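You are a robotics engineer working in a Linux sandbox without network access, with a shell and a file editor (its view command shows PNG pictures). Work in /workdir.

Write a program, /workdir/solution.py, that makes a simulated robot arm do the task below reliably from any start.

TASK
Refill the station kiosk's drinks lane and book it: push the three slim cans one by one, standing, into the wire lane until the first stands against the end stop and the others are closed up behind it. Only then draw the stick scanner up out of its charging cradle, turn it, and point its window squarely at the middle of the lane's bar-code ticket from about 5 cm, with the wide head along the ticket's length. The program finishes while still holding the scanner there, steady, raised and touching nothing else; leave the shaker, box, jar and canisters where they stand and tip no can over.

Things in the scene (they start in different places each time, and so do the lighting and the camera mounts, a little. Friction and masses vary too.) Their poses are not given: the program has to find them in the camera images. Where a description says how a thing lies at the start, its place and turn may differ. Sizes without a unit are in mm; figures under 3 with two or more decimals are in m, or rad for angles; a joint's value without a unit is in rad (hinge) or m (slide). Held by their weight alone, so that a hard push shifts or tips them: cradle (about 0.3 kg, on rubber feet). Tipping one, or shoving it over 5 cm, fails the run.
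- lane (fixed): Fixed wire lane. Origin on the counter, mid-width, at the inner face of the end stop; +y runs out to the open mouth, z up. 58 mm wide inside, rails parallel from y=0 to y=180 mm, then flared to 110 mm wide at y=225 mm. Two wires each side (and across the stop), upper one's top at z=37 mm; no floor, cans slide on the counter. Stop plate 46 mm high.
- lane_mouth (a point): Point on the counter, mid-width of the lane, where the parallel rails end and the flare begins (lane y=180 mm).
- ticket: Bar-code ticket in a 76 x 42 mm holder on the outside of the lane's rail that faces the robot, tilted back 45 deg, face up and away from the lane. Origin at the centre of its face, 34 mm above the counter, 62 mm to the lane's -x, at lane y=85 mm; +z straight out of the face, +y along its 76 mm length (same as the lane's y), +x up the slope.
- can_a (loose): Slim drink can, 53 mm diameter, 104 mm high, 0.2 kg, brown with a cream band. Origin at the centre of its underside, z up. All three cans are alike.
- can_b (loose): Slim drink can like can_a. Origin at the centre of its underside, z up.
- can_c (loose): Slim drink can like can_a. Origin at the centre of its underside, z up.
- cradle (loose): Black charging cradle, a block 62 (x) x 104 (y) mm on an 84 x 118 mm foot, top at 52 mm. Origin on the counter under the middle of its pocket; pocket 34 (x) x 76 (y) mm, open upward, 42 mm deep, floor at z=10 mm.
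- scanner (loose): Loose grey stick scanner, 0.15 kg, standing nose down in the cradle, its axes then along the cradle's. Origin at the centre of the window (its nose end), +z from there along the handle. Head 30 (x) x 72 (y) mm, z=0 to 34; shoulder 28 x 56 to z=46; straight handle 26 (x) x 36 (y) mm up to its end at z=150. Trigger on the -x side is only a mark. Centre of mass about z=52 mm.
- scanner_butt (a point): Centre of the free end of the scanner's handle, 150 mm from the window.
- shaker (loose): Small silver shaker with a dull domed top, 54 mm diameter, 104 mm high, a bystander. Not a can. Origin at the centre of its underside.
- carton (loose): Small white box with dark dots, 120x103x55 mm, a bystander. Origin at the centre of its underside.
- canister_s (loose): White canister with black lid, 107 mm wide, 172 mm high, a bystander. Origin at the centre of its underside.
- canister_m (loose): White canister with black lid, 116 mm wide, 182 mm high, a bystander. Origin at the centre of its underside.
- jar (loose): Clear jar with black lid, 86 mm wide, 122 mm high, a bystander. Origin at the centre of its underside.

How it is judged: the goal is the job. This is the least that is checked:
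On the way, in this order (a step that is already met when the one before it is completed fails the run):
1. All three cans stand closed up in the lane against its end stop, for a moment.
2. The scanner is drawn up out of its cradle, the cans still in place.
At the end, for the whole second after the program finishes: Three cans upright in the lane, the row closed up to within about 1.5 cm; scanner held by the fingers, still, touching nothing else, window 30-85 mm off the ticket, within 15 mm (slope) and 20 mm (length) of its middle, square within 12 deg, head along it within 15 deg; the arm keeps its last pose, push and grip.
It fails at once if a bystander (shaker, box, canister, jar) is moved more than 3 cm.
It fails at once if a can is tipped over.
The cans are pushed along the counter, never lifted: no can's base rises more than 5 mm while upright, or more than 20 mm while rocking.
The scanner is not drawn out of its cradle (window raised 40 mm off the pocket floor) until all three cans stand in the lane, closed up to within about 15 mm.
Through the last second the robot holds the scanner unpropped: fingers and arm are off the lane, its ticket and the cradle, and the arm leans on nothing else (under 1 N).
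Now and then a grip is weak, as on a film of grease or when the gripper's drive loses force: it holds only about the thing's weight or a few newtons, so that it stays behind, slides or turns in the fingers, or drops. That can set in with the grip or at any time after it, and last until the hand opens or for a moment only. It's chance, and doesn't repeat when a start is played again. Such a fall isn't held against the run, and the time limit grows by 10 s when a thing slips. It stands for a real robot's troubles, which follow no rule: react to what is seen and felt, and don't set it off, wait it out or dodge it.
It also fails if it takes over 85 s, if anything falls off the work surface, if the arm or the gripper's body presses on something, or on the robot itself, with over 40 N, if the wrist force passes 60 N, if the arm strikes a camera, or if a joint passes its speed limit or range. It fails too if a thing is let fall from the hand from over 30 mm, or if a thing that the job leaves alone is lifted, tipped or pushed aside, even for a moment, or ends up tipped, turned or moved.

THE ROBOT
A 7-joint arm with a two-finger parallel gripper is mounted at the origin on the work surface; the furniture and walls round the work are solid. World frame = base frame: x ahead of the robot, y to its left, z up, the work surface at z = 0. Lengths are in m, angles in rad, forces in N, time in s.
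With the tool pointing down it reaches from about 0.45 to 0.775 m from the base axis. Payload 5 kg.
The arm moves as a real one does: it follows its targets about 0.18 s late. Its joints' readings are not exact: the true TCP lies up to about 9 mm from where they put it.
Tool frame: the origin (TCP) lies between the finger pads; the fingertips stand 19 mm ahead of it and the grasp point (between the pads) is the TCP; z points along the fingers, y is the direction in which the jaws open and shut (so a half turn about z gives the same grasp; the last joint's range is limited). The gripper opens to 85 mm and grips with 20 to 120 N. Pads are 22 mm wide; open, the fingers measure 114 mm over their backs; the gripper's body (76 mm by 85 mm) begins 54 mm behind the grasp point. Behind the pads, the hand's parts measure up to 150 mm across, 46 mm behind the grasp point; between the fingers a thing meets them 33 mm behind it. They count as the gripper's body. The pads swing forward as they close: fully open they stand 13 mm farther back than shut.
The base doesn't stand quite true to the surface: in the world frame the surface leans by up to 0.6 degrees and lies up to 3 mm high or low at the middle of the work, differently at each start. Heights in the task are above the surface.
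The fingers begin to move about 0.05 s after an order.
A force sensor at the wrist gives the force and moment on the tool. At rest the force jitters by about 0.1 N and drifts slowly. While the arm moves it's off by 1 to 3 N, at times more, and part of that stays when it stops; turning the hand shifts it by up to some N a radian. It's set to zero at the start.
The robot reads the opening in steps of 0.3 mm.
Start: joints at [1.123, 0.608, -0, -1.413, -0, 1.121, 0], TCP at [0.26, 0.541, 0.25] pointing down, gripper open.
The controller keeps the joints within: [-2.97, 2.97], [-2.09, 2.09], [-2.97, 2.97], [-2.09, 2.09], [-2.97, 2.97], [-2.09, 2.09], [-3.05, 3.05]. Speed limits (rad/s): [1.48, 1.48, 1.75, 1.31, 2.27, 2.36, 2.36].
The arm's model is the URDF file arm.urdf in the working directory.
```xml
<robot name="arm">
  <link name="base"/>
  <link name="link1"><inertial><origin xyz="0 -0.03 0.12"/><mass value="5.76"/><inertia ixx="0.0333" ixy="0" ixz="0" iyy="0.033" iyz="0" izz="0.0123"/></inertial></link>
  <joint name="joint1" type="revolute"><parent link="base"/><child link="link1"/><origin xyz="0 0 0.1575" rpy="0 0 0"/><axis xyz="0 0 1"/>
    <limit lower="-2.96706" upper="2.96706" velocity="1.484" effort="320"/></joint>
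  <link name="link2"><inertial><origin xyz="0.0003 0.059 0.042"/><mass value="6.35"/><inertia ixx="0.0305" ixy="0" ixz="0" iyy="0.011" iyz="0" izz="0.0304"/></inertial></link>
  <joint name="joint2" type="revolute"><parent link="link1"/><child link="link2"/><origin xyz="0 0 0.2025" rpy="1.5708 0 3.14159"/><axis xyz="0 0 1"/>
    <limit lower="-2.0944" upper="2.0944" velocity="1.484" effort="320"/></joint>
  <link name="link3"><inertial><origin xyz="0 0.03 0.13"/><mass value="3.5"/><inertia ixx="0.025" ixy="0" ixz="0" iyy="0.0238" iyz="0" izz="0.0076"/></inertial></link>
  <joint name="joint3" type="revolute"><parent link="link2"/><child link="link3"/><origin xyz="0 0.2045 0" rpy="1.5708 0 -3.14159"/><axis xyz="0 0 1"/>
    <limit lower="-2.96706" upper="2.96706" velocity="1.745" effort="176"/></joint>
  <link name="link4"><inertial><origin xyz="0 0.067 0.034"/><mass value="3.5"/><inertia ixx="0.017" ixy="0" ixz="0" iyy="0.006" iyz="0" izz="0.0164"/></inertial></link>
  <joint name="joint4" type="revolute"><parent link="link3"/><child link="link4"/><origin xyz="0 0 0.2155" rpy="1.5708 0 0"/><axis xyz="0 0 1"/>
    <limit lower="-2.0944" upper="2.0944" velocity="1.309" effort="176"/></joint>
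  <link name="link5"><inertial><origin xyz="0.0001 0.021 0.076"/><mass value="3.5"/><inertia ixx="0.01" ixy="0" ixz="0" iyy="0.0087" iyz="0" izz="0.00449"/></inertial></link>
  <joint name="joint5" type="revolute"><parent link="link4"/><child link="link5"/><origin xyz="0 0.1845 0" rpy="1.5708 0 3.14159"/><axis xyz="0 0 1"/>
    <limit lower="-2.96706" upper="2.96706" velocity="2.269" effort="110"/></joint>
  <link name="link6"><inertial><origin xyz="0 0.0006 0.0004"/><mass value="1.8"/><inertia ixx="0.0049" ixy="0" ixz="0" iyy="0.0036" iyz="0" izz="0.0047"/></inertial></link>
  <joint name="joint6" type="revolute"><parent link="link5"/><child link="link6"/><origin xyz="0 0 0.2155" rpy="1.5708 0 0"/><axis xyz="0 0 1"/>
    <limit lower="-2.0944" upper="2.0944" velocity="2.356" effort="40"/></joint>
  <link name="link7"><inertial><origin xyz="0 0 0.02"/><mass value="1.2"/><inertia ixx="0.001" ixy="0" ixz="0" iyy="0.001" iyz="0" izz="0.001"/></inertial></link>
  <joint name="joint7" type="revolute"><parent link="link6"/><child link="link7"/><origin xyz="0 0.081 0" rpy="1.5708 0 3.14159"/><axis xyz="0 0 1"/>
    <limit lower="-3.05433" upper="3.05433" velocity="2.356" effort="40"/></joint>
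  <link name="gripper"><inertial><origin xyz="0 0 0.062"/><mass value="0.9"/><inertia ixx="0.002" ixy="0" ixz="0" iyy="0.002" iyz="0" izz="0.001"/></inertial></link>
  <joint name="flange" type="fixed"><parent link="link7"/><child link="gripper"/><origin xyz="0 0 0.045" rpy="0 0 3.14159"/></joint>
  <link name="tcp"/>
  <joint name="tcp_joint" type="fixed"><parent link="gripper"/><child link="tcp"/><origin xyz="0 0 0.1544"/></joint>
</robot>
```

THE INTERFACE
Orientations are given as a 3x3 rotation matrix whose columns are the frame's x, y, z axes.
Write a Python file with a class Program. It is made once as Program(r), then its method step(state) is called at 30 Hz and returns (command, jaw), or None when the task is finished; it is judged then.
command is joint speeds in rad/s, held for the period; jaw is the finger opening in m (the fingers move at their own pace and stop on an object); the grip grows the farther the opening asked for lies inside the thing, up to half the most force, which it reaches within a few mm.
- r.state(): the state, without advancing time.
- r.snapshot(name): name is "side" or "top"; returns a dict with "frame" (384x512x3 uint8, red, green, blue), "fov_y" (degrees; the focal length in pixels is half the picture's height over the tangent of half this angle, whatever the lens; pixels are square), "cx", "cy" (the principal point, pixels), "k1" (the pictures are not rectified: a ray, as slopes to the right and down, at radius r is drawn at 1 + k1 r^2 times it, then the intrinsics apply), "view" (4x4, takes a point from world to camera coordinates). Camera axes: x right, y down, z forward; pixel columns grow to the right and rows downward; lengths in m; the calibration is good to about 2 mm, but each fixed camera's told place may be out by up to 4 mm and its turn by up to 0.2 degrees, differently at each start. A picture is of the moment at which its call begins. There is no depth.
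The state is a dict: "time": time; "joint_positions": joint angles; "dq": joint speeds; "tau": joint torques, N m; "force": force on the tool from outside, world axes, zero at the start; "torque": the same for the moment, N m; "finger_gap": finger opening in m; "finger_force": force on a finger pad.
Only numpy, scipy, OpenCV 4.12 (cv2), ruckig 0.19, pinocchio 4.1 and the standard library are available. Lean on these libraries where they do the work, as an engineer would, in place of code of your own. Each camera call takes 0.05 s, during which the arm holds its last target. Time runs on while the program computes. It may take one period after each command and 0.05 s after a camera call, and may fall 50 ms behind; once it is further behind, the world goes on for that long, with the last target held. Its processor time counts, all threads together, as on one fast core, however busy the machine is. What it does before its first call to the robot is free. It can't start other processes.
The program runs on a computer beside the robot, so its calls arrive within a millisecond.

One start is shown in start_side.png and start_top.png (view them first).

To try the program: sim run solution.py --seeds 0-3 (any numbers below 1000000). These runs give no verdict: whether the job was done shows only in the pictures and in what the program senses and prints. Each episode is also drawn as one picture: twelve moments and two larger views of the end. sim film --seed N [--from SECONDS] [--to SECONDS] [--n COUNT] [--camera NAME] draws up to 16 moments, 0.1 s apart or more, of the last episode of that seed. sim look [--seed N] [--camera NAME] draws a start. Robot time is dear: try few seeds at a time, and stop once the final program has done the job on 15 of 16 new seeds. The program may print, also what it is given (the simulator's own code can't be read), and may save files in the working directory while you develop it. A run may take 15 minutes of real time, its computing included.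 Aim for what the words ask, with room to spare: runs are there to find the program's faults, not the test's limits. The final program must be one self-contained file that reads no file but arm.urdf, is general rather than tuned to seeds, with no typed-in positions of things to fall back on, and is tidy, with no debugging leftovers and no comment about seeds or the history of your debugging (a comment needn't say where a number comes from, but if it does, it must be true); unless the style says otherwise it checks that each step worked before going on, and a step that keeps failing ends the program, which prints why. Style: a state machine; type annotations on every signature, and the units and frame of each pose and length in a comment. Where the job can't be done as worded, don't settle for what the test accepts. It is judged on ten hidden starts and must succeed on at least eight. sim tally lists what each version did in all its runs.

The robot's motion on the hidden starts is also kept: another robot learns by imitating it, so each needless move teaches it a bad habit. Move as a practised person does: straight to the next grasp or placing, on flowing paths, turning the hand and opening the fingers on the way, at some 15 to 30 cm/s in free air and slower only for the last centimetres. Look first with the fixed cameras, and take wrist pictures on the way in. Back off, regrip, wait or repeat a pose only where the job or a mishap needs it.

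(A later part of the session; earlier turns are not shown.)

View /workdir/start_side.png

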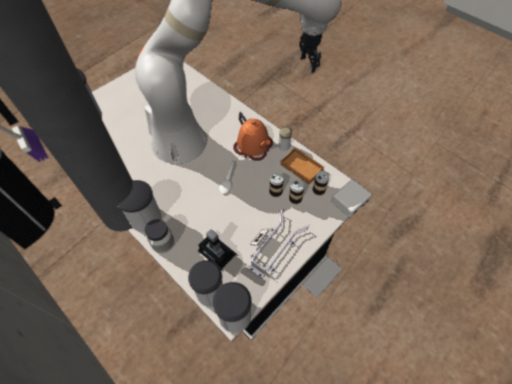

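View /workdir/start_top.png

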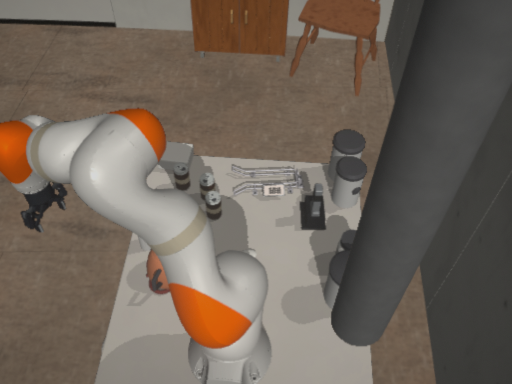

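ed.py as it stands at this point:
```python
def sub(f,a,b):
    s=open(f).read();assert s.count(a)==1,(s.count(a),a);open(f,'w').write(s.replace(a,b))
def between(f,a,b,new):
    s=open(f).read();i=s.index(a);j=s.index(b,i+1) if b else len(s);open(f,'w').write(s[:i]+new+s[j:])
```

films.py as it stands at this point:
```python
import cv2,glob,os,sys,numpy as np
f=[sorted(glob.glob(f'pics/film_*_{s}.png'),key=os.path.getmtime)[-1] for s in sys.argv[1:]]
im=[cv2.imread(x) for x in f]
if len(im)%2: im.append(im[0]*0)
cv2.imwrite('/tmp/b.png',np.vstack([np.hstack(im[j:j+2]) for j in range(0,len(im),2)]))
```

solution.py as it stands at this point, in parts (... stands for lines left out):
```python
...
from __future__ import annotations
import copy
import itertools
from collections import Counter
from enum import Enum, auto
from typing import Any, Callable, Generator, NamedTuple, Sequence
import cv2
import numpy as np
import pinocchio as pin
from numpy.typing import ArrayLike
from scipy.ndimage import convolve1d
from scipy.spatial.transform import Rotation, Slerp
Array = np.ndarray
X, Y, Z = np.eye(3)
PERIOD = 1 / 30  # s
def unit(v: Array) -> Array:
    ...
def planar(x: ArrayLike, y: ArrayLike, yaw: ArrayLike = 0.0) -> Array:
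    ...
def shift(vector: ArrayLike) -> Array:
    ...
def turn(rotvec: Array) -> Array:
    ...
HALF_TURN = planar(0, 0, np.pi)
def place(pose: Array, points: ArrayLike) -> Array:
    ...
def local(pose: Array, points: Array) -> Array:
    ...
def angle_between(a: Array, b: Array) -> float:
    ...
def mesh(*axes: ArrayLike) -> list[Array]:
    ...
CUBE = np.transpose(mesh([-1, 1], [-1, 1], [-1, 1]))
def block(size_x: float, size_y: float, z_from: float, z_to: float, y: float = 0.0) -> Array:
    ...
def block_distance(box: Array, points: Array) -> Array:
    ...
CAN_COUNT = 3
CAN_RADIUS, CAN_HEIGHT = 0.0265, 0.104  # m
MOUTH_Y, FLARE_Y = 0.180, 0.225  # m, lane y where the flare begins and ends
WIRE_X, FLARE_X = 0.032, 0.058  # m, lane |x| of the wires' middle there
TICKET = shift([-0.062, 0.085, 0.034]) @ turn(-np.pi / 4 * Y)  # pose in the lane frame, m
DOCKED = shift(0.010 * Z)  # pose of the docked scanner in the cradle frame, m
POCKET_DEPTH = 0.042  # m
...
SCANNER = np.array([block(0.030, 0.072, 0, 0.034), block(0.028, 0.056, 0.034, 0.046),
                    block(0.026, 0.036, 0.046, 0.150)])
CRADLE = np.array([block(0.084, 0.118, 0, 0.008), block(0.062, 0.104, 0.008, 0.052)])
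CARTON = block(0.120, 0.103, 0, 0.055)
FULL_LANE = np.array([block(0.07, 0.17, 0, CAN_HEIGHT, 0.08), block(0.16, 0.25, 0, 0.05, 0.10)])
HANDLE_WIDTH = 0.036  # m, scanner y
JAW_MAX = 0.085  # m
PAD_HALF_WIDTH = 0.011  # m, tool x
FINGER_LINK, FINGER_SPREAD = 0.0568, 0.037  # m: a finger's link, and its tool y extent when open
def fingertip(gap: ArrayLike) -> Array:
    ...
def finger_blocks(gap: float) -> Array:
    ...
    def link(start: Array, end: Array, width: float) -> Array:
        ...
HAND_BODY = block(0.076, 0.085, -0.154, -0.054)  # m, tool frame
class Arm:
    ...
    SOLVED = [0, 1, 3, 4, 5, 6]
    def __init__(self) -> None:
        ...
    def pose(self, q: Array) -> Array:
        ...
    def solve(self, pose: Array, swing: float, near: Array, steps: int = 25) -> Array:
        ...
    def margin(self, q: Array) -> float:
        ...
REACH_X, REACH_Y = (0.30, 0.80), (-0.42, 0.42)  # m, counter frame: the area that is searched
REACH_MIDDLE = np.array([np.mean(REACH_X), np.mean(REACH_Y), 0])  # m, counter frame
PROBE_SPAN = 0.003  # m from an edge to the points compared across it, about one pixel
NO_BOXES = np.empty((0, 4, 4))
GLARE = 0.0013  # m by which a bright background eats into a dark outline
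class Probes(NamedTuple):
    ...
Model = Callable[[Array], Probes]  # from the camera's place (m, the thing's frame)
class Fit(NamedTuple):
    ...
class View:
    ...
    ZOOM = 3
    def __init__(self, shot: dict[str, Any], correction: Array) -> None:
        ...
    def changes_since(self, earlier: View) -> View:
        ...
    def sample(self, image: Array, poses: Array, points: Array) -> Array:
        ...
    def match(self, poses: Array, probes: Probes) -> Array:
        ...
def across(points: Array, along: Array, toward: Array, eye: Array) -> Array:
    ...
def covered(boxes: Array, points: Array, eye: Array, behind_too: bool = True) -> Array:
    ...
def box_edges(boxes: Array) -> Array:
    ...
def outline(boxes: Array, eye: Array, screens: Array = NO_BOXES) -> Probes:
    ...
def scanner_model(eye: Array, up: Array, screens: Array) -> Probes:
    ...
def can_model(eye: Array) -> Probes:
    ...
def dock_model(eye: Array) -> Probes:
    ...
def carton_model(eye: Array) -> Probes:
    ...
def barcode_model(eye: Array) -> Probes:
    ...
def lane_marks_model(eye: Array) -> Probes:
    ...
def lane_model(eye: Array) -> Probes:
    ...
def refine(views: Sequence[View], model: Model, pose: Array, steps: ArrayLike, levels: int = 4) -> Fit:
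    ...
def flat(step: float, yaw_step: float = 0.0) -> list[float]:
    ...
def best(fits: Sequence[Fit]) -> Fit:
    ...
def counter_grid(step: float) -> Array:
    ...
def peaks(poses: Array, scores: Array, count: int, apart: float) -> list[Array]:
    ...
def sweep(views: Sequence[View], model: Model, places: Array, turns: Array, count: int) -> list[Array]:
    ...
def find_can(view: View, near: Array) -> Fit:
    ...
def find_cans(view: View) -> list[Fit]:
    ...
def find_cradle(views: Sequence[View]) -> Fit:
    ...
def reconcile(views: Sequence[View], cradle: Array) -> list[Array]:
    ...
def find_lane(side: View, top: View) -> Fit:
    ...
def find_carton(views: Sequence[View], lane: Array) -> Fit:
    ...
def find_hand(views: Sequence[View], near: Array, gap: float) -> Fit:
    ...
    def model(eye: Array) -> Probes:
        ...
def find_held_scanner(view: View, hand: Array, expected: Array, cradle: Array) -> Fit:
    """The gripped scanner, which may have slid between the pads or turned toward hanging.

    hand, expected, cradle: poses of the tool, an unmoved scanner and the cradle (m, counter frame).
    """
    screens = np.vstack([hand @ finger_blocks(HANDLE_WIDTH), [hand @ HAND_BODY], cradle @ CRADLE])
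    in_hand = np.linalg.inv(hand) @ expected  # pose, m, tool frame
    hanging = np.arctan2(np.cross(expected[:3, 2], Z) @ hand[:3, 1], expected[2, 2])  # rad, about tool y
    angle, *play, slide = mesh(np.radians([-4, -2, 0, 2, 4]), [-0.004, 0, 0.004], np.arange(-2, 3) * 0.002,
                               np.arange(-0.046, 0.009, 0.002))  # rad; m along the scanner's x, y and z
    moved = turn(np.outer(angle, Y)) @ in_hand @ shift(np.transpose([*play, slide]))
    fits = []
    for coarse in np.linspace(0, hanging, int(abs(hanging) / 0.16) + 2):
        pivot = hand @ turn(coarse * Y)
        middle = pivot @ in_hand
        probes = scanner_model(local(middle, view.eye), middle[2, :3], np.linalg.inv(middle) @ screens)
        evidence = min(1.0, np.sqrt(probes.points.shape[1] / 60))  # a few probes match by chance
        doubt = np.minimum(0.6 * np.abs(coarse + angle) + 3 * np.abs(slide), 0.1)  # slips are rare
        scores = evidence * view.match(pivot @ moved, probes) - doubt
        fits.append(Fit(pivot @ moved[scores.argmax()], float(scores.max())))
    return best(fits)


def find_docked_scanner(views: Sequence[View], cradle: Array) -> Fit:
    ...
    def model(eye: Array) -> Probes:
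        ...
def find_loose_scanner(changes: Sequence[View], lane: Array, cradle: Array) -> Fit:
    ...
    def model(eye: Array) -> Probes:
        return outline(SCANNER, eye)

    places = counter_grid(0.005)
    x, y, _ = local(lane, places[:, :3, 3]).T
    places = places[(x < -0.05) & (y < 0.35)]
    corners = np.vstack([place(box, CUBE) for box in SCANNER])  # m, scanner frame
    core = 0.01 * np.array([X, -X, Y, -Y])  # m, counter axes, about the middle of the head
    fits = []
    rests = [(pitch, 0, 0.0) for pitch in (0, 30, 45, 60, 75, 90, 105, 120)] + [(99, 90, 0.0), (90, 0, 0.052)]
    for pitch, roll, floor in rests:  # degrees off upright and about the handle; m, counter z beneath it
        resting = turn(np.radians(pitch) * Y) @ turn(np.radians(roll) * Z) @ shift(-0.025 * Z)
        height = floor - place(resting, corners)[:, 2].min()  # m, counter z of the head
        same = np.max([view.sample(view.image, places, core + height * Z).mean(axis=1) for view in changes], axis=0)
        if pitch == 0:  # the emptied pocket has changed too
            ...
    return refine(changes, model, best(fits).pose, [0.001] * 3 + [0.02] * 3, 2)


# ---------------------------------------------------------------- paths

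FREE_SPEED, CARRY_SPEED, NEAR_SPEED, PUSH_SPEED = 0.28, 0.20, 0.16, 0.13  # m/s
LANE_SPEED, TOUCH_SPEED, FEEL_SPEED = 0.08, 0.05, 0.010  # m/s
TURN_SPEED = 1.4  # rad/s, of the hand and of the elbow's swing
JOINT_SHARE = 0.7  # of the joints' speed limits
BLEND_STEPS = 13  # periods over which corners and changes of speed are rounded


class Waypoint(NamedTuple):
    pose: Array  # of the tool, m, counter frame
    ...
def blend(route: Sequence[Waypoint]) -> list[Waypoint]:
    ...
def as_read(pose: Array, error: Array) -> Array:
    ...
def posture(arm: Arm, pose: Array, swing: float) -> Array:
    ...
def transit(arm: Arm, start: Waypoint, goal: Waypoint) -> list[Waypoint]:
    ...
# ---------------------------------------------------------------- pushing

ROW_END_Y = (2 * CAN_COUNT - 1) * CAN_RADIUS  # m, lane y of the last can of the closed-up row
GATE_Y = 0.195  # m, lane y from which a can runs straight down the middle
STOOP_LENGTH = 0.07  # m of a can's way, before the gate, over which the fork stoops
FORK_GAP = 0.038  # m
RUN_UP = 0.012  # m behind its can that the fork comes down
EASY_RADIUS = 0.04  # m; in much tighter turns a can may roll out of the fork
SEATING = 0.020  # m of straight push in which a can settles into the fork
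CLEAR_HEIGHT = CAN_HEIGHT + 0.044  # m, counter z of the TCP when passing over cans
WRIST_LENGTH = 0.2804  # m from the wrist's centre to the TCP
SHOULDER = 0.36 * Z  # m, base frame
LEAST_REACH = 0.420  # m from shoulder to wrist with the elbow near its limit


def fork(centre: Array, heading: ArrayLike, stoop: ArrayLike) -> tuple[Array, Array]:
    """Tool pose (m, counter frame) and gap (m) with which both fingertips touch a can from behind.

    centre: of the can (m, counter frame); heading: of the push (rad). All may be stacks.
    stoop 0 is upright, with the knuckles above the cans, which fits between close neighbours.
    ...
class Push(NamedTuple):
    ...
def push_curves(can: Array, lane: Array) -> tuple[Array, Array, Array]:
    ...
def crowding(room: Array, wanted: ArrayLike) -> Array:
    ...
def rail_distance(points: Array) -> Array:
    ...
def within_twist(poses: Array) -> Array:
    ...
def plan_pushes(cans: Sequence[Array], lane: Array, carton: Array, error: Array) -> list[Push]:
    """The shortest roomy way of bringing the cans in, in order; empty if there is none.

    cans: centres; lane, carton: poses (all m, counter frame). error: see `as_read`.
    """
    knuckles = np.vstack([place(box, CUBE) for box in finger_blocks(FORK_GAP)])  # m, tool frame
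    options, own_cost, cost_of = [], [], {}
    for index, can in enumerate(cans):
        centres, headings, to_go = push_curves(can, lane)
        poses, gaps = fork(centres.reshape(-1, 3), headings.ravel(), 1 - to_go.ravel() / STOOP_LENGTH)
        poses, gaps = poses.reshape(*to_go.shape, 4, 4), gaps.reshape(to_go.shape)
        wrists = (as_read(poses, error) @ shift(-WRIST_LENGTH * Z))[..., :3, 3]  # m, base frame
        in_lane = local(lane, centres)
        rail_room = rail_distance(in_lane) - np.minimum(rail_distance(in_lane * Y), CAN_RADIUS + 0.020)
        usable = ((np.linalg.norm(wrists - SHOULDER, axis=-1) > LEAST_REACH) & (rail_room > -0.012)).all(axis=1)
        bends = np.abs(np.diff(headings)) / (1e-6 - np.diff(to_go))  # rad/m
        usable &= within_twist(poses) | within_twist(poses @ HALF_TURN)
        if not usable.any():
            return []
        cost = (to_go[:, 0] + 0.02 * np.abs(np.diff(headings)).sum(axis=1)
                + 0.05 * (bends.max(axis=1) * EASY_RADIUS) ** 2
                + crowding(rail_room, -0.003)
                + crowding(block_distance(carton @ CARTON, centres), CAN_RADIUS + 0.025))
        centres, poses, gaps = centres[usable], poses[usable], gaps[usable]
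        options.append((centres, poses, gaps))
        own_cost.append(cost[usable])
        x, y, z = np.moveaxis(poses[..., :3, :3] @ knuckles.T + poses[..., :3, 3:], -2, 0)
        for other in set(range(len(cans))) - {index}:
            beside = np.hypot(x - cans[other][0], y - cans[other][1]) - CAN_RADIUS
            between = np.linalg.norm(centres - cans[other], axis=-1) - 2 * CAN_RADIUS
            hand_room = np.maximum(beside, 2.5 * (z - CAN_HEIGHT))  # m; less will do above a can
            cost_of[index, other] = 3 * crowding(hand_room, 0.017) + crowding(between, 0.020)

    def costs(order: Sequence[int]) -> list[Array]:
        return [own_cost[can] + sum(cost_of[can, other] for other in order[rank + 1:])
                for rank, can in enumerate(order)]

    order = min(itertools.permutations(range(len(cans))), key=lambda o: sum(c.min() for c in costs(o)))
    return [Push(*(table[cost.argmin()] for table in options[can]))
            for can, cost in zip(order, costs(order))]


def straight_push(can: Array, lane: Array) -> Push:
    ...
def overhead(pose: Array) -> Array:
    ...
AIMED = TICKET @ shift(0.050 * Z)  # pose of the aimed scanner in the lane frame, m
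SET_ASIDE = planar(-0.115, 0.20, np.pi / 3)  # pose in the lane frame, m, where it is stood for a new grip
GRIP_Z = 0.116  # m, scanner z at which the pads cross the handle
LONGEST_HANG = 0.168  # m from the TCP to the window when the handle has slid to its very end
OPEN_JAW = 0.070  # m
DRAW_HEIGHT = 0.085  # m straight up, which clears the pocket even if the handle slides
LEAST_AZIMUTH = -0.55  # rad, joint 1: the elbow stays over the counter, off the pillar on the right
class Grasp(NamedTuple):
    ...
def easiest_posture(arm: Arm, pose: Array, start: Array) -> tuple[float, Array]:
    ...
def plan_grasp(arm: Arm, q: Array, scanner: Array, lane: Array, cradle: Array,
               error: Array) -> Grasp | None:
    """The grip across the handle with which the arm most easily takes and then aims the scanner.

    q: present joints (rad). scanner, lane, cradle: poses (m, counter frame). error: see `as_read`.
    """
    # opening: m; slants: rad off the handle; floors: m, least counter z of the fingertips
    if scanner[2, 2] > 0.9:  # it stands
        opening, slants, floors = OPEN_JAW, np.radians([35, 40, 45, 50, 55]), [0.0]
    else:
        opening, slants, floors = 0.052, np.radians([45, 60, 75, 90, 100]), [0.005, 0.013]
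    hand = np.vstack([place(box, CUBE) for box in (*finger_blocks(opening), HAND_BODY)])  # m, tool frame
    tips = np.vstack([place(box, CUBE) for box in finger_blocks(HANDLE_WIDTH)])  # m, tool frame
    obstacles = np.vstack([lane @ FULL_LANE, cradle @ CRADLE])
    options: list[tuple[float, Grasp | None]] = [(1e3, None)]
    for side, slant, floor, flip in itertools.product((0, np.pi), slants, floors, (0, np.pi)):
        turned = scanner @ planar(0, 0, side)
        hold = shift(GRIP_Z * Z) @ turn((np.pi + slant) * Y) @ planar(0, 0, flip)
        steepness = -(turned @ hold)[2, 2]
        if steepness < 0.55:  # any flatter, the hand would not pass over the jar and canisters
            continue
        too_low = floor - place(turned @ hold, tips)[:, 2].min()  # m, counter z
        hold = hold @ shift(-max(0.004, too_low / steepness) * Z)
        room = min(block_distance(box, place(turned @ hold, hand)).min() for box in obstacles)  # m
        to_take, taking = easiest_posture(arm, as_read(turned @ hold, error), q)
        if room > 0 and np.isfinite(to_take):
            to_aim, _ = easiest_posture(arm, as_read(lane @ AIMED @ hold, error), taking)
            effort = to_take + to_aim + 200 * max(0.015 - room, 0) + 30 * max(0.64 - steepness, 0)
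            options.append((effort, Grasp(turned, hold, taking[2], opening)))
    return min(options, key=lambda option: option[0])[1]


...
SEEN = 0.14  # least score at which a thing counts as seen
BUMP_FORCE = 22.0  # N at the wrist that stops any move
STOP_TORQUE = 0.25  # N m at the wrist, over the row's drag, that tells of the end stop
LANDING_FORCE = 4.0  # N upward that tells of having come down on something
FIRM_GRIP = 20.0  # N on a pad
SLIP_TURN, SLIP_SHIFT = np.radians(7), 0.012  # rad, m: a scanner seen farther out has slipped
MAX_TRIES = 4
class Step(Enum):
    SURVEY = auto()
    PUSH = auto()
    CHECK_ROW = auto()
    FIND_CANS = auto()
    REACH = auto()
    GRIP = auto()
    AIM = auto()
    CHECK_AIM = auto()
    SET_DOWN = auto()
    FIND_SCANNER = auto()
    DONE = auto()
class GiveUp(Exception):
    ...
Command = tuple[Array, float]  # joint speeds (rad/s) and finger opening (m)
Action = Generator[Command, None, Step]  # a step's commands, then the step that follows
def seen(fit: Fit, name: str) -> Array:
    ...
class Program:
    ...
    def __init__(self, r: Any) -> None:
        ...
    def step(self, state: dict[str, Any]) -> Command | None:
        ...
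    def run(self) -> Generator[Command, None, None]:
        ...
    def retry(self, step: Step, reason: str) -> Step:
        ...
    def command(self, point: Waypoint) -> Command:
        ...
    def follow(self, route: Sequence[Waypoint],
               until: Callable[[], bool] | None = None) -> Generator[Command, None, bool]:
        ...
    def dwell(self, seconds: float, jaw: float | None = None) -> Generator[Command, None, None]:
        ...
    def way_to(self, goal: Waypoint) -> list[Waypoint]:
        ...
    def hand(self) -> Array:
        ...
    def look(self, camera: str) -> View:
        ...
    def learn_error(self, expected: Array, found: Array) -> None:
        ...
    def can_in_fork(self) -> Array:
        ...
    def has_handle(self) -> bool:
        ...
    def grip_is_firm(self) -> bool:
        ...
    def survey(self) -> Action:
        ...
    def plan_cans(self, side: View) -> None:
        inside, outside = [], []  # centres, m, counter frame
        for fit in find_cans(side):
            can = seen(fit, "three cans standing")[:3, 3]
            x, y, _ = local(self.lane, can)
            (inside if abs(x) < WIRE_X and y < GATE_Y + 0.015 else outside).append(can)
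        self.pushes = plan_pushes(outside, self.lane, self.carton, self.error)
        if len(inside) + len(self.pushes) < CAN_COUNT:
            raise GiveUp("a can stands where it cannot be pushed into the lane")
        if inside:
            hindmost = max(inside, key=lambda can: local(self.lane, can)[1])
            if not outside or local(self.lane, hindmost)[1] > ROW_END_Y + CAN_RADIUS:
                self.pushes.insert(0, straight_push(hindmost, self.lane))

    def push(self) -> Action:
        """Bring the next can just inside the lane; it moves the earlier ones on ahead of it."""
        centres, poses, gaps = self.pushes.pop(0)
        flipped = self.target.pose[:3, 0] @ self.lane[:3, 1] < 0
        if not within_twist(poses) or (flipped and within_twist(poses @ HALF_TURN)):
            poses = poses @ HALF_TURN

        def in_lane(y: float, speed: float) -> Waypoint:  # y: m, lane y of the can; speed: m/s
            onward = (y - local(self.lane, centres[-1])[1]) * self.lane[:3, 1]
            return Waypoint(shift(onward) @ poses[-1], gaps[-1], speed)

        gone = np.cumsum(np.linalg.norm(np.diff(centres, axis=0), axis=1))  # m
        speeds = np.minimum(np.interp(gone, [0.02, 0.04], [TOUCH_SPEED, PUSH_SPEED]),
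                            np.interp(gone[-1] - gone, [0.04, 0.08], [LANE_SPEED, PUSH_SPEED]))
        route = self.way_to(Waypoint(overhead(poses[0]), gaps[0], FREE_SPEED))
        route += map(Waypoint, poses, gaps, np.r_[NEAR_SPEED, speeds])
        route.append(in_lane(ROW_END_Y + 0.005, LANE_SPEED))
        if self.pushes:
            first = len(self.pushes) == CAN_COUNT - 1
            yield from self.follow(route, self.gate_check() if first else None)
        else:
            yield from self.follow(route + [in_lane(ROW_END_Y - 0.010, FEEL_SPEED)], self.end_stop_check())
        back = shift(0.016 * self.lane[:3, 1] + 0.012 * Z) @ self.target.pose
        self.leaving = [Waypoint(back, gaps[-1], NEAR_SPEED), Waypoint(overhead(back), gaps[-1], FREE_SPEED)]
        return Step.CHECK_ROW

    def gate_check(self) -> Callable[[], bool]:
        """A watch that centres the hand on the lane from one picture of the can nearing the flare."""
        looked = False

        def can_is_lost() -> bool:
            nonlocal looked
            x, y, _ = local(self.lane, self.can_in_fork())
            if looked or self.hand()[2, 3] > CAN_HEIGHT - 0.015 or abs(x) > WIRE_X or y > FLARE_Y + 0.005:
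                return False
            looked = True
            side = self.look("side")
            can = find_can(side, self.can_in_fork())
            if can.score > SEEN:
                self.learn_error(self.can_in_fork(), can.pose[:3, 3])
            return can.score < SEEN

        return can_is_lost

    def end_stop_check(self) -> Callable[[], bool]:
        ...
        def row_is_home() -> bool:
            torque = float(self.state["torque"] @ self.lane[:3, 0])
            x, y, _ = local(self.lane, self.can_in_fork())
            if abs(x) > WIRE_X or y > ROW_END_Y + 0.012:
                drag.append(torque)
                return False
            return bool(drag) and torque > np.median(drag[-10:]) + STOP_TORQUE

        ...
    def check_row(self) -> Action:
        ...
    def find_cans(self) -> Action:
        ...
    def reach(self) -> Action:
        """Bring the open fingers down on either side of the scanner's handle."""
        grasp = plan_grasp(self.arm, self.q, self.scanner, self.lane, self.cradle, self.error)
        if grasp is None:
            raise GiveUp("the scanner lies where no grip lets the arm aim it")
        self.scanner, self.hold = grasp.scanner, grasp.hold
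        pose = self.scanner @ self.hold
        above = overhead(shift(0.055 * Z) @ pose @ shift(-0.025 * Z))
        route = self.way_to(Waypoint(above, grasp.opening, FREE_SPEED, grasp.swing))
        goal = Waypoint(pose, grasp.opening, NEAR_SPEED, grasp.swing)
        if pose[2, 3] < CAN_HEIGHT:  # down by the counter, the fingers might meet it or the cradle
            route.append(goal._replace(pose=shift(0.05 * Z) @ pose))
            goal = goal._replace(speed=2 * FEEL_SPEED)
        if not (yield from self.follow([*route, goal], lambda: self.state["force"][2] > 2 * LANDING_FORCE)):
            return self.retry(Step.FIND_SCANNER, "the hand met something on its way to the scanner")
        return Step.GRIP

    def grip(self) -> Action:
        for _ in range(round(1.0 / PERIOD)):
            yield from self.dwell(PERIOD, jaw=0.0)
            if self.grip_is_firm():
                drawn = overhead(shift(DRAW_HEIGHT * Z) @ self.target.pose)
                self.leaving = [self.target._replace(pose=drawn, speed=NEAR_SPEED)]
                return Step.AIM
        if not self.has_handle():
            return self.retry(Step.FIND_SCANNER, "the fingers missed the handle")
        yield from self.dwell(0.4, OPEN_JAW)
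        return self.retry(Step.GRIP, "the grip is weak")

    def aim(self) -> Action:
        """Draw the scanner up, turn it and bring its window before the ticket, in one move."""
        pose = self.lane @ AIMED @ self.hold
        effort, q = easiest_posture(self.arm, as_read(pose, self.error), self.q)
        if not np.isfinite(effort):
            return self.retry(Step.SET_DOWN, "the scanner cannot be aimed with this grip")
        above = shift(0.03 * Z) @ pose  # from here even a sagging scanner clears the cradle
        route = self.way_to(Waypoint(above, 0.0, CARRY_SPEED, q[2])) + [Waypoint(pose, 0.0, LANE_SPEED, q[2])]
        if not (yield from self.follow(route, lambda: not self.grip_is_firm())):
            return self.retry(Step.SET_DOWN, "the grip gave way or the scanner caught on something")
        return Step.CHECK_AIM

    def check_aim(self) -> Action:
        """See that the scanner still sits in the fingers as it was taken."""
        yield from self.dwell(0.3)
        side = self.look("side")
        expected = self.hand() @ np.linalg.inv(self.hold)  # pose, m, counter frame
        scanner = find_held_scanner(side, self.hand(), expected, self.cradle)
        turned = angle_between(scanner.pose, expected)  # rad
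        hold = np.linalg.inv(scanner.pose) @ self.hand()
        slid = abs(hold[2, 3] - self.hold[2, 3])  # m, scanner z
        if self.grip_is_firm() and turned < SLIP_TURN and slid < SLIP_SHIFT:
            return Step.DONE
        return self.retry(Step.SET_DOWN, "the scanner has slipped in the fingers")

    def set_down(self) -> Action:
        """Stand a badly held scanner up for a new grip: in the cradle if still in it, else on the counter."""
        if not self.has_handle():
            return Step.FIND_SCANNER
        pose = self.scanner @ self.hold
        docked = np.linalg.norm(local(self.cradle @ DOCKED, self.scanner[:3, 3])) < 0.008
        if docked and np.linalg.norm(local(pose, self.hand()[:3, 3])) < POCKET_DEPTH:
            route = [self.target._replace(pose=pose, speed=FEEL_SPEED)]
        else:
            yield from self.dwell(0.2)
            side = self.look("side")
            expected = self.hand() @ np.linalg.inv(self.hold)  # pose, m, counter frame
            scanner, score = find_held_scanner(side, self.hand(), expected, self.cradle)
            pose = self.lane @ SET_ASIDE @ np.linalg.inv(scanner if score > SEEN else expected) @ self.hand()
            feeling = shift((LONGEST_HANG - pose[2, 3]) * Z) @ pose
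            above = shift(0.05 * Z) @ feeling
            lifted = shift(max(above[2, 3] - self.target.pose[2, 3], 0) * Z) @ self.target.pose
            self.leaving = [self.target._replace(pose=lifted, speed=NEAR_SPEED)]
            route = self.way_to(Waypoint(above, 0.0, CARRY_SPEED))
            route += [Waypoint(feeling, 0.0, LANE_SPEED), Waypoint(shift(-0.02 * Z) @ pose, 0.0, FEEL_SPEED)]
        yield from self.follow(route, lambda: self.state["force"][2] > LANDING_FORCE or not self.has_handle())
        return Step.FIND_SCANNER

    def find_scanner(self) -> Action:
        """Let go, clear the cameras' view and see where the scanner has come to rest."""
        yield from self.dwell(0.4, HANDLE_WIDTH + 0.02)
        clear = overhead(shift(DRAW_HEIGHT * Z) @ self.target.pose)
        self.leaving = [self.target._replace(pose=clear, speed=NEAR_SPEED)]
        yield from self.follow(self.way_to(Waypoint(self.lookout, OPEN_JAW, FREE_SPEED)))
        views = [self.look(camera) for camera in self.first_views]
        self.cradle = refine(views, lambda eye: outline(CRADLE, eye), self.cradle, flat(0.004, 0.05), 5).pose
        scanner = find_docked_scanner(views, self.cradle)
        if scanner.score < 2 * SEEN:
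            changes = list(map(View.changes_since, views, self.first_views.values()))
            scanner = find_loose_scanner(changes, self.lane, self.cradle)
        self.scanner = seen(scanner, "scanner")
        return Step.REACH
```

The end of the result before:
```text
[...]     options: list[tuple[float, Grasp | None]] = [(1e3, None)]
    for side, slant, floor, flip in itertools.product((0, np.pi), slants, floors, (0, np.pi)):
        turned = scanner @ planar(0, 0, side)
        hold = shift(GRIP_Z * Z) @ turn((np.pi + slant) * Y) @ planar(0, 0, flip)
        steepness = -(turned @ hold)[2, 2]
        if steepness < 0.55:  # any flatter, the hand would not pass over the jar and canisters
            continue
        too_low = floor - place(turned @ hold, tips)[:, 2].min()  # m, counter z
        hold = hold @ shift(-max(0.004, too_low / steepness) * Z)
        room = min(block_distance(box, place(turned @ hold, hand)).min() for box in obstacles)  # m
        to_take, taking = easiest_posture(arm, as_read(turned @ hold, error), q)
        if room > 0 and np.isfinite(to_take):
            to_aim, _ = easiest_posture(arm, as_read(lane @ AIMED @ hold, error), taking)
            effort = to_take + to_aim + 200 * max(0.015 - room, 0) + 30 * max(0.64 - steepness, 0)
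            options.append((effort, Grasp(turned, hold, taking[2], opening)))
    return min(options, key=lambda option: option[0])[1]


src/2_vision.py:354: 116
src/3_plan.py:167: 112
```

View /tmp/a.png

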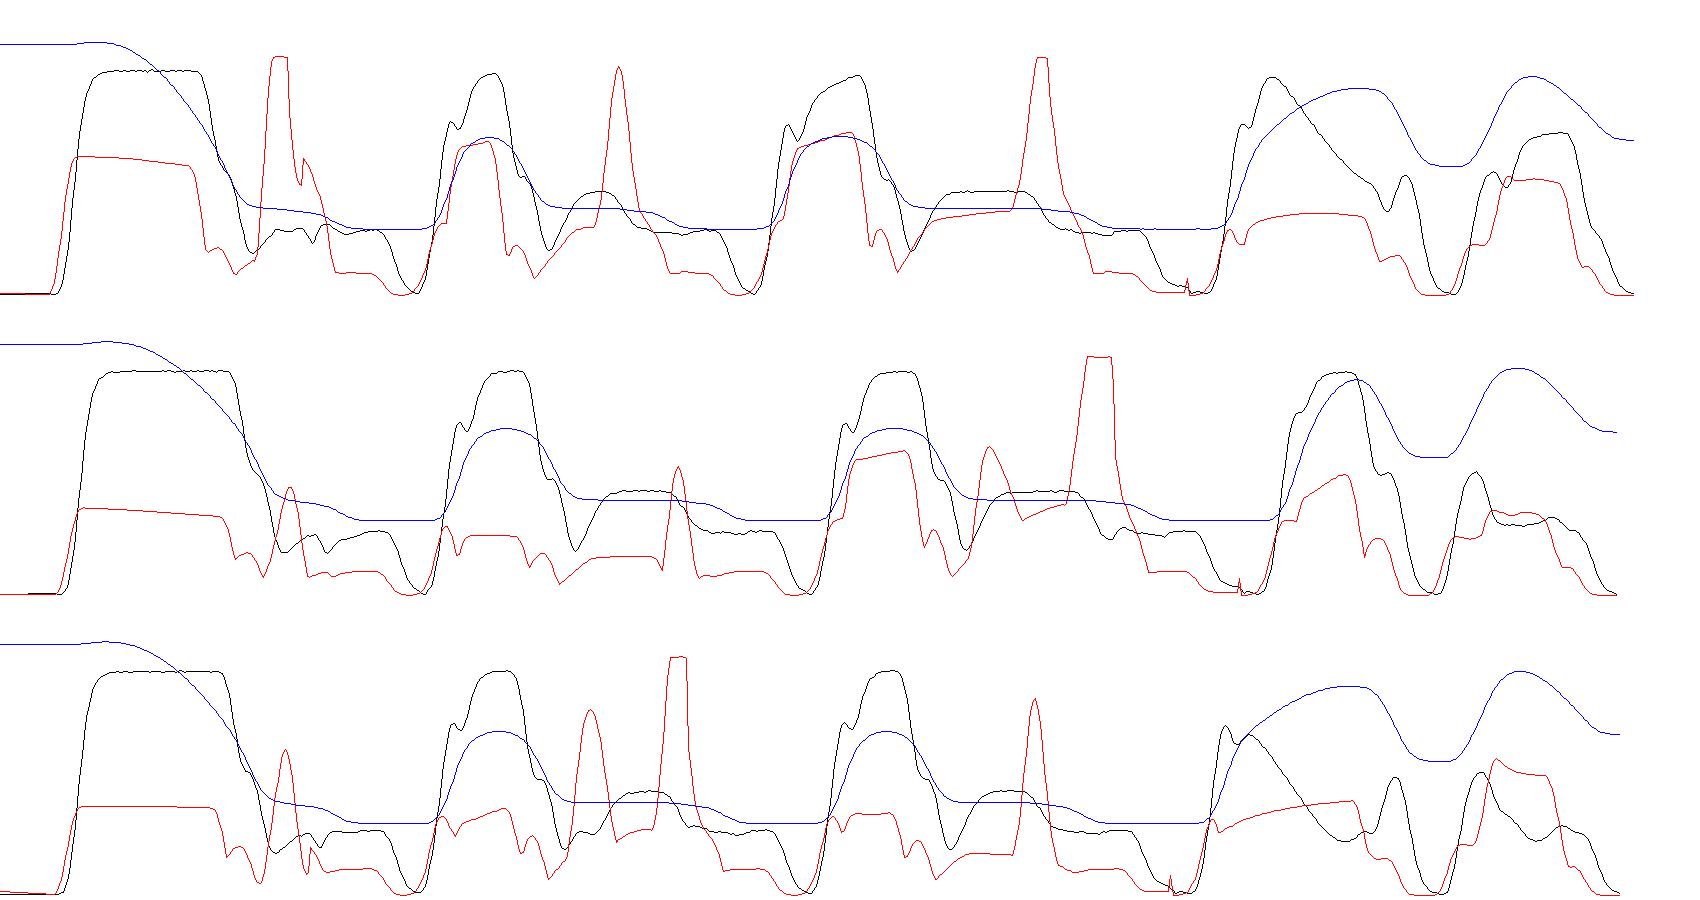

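```bash
cd /workdir; python - <<'E'
from ed import *
f='src/3_plan.py'
sub(f,"TURN_SPEED = 1.4","TURN_SPEED = 1.1")
between(f,"        usable = ((np","        if not usable.any",'''        usable = (np.linalg.norm(wrists - SHOULDER, axis=-1) > LEAST_REACH).all(axis=1)
        usable &= (rail_room > -0.012).all(axis=1) & (within_twist(poses) | within_twist(poses @ HALF_TURN))
''')
sub(f,"        cost = (to_go","        bends = np.abs(np.diff(headings)) / (1e-6 - np.diff(to_go))  # rad/m\n        cost = (to_go")
blk='''WRIST_LENGTH = 0.2804  # m from the wrist's centre to the TCP
SHOULDER = 0.36 * Z  # m, base frame
LEAST_REACH = 0.420  # m from shoulder to wrist with the elbow near its limit
'''
sub(f,blk,"");sub('src/1_base.py',"JAW_MAX = ",blk+"JAW_MAX = ")
sub(f,"# m; in much tighter turns a can may roll out of the fork","# m, of a push's turn; in much tighter ones a can may roll out of the fork")
sub(f,"CAN_RADIUS + 0.020)\n","CAN_RADIUS + 0.02)  # m\n")
sub(f,"in_lane = local(lane, centres)","in_lane = local(lane, centres)  # m, lane frame")
sub(f,"turned = scanner @ planar(0, 0, side)","turned = scanner @ planar(0, 0, side)  # pose, m, counter frame")
sub(f,"@ planar(0, 0, flip)\n","@ planar(0, 0, flip)  # m, scanner frame\n")
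sub(f,"cradle @ CRADLE])\n","cradle @ CRADLE])  # boxes, m, counter frame\n")
f='src/2_vision.py'
sub(f,"        same = np.max([view.sample(view.image, places, core + height * Z).mean(axis=1) for view in changes], axis=0)","        same = np.max([view.sample(view.image, places, core + height * Z).mean(axis=1)\n                       for view in changes], axis=0)")
f='src/4_prog.py'
sub(f,'''        flipped = self.target.pose[:3, 0] @ self.lane[:3, 1] < 0
        if not within_twist(poses) or (flipped and within_twist(poses @ HALF_TURN)):
            poses = poses @ HALF_TURN
''','''        rear = X  # tool frame
        flipped = self.target.pose[:3, 0] @ self.lane[:3, 1] < 0
        if not within_twist(poses) or (flipped and within_twist(poses @ HALF_TURN)):
            poses, rear = poses @ HALF_TURN, -X
''')
sub(f,"back = shift(0.016 * self.lane[:3, 1] + 0.012 * Z) @ self.target.pose","back = shift(0.016 * Z) @ self.target.pose @ shift(0.016 * rear)  # pose, m, counter frame")
sub(f,"self.gate_check() if","self.gate_check(centres[1]) if")
between(f,"    def gate_check","            looked = True",'''    def gate_check(self, start: Array) -> Callable[[], bool]:
        """A watch that centres the hand on the lane from one picture of the can nearing the flare.

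        start: where the can stood (m, counter frame).
        """
        looked = False

        def can_is_lost() -> bool:
            nonlocal looked
            x, y, _ = local(self.lane, self.can_in_fork())  # m, lane frame
            pushing = (self.hand()[2, 3] < CAN_HEIGHT - 0.015
                       and np.linalg.norm(self.can_in_fork() - start) > RUN_UP + 0.004)
            if looked or not pushing or abs(x) > WIRE_X or y > FLARE_Y + 0.005:
                return False
''')
sub(f,'''        if self.grip_is_firm() and turned < SLIP_TURN and slid < SLIP_SHIFT:''','''        if self.grip_is_firm() and scanner.score > 1.5 * SEEN and turned < SLIP_TURN and slid < SLIP_SHIFT:''')
sub(f,"hold = np.linalg.inv(scanner.pose) @ self.hand()","hold = np.linalg.inv(scanner.pose) @ self.hand()  # pose, m, scanner frame")
s=open(f).read().replace("        pose = self.scanner @ self.hold\n","        pose = self.scanner @ self.hold  # of the tool, m, counter frame\n").replace("pose = self.lane @ AIMED @ self.hold\n","pose = self.lane @ AIMED @ self.hold  # of the tool, m, counter frame\n").replace("local(self.lane, self.can_in_fork())\n","local(self.lane, self.can_in_fork())  # m, lane frame\n").replace("local(self.lane, can)\n","local(self.lane, can)  # m, lane frame\n").replace("shift(-0.025 * Z))\n","shift(-0.025 * Z))  # m, counter frame\n").replace("@ self.target.pose)\n","@ self.target.pose)  # m, counter frame\n").replace("            feeling = shift((LONG","            # Tool poses, m, counter frame: the descent is slow from where the window could first touch.\n            feeling = shift((LONG")
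open(f,'w').write(s)
E
cat src/[1234]*.py > solution.py; cp solution.py lib.py; awk 'length>112' solution.py; python -c "import solution"; cat > ends.py <<'E'
import cv2,glob,os,sys,numpy as np
im=[]
for s in sys.argv[1:]:
    a=cv2.imread(sorted(glob.glob(f'pics/film_*_{s}.png'),key=os.path.getmtime)[-1])
    b=cv2.resize(a[675+90:675+390,720:1060],None,fx=1.9,fy=1.9,interpolation=cv2.INTER_CUBIC);c=cv2.resize(a[45:195,60:230],(323,285),interpolation=cv2.INTER_CUBIC);t=cv2.resize(a[675+110:675+360,150:433],(323,285))
    cv2.putText(b,s,(560,30),0,.9,(0,255,255),2);im.append(np.hstack([np.vstack([c,t]),b]))
cv2.imwrite('/tmp/b.png',np.vstack([np.hstack(im[j:j+2]) for j in range(0,len(im),2)]))
E
sim run solution.py --seeds 100-105 --film; python ends.py 100 101 102 103 104 105
```

View /tmp/b.png

```text
seed 100: ran (26.47 s, 0.62 s of it while the program computed)
  peaks (forces smoothed over 0.04 s; joint_speed as a share of its limit): {'wrist_N': 6.19, 'joint_speed': 0.6}
  printed:
    Done: the lane is full and the scanner is aimed at its ticket.
seed 101: ran (24.22 s, 0.57 s of it while the program computed)
  peaks (forces smoothed over 0.04 s; joint_speed as a share of its limit): {'wrist_N': 11.2, 'joint_speed': 0.67}
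  printed:
    Done: the lane is full and the scanner is aimed at its ticket.
seed 102: ran (28.76 s, 0.84 s of it while the program computed)
  peaks (forces smoothed over 0.04 s; joint_speed as a share of its limit): {'wrist_N': 27.04, 'joint_speed': 0.68}
  printed:
    9.4 s: a can is not in its place in the lane; going to FIND_CANS.
    Done: the lane is full and the scanner is aimed at its ticket.
seed 103: ran (23.87 s, 0.69 s of it while the program computed)
  peaks (forces smoothed over 0.04 s; joint_speed as a share of its limit): {'wrist_N': 7.32, 'joint_speed': 0.6}
  printed:
    Done: the lane is full and the scanner is aimed at its ticket.
seed 104: ran (27.15 s, 0.6 s of it while the program computed)
  peaks (forces smoothed over 0.04 s; joint_speed as a share of its limit): {'wrist_N': 9.03, 'joint_speed': 0.66}
  printed:
    Done: the lane is full and the scanner is aimed at its ticket.
seed 105: ran (50.37 s, 4.6 s of it while the program computed)
  peaks (forces smoothed over 0.04 s; joint_speed as a share of its limit): {'wrist_N': 20.58, 'joint_speed': 0.78}
  printed:
    20.4 s: the grip gave way or the scanner caught on something; going to SET_DOWN.
    29.9 s: the grip gave way or the scanner caught on something; going to SET_DOWN.
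    Done: the lane is full and the scanner is aimed at its ticket.
seed 100 drawn, picture: /workdir/pics/film_70_100.png
seed 101 drawn, picture: /workdir/pics/film_70_101.png
seed 102 drawn, picture: /workdir/pics/film_70_102.png
seed 103 drawn, picture: /workdir/pics/film_70_103.png
seed 104 drawn, picture: /workdir/pics/film_70_104.png
seed 105 drawn, picture: /workdir/pics/film_70_105.png
6 run
```

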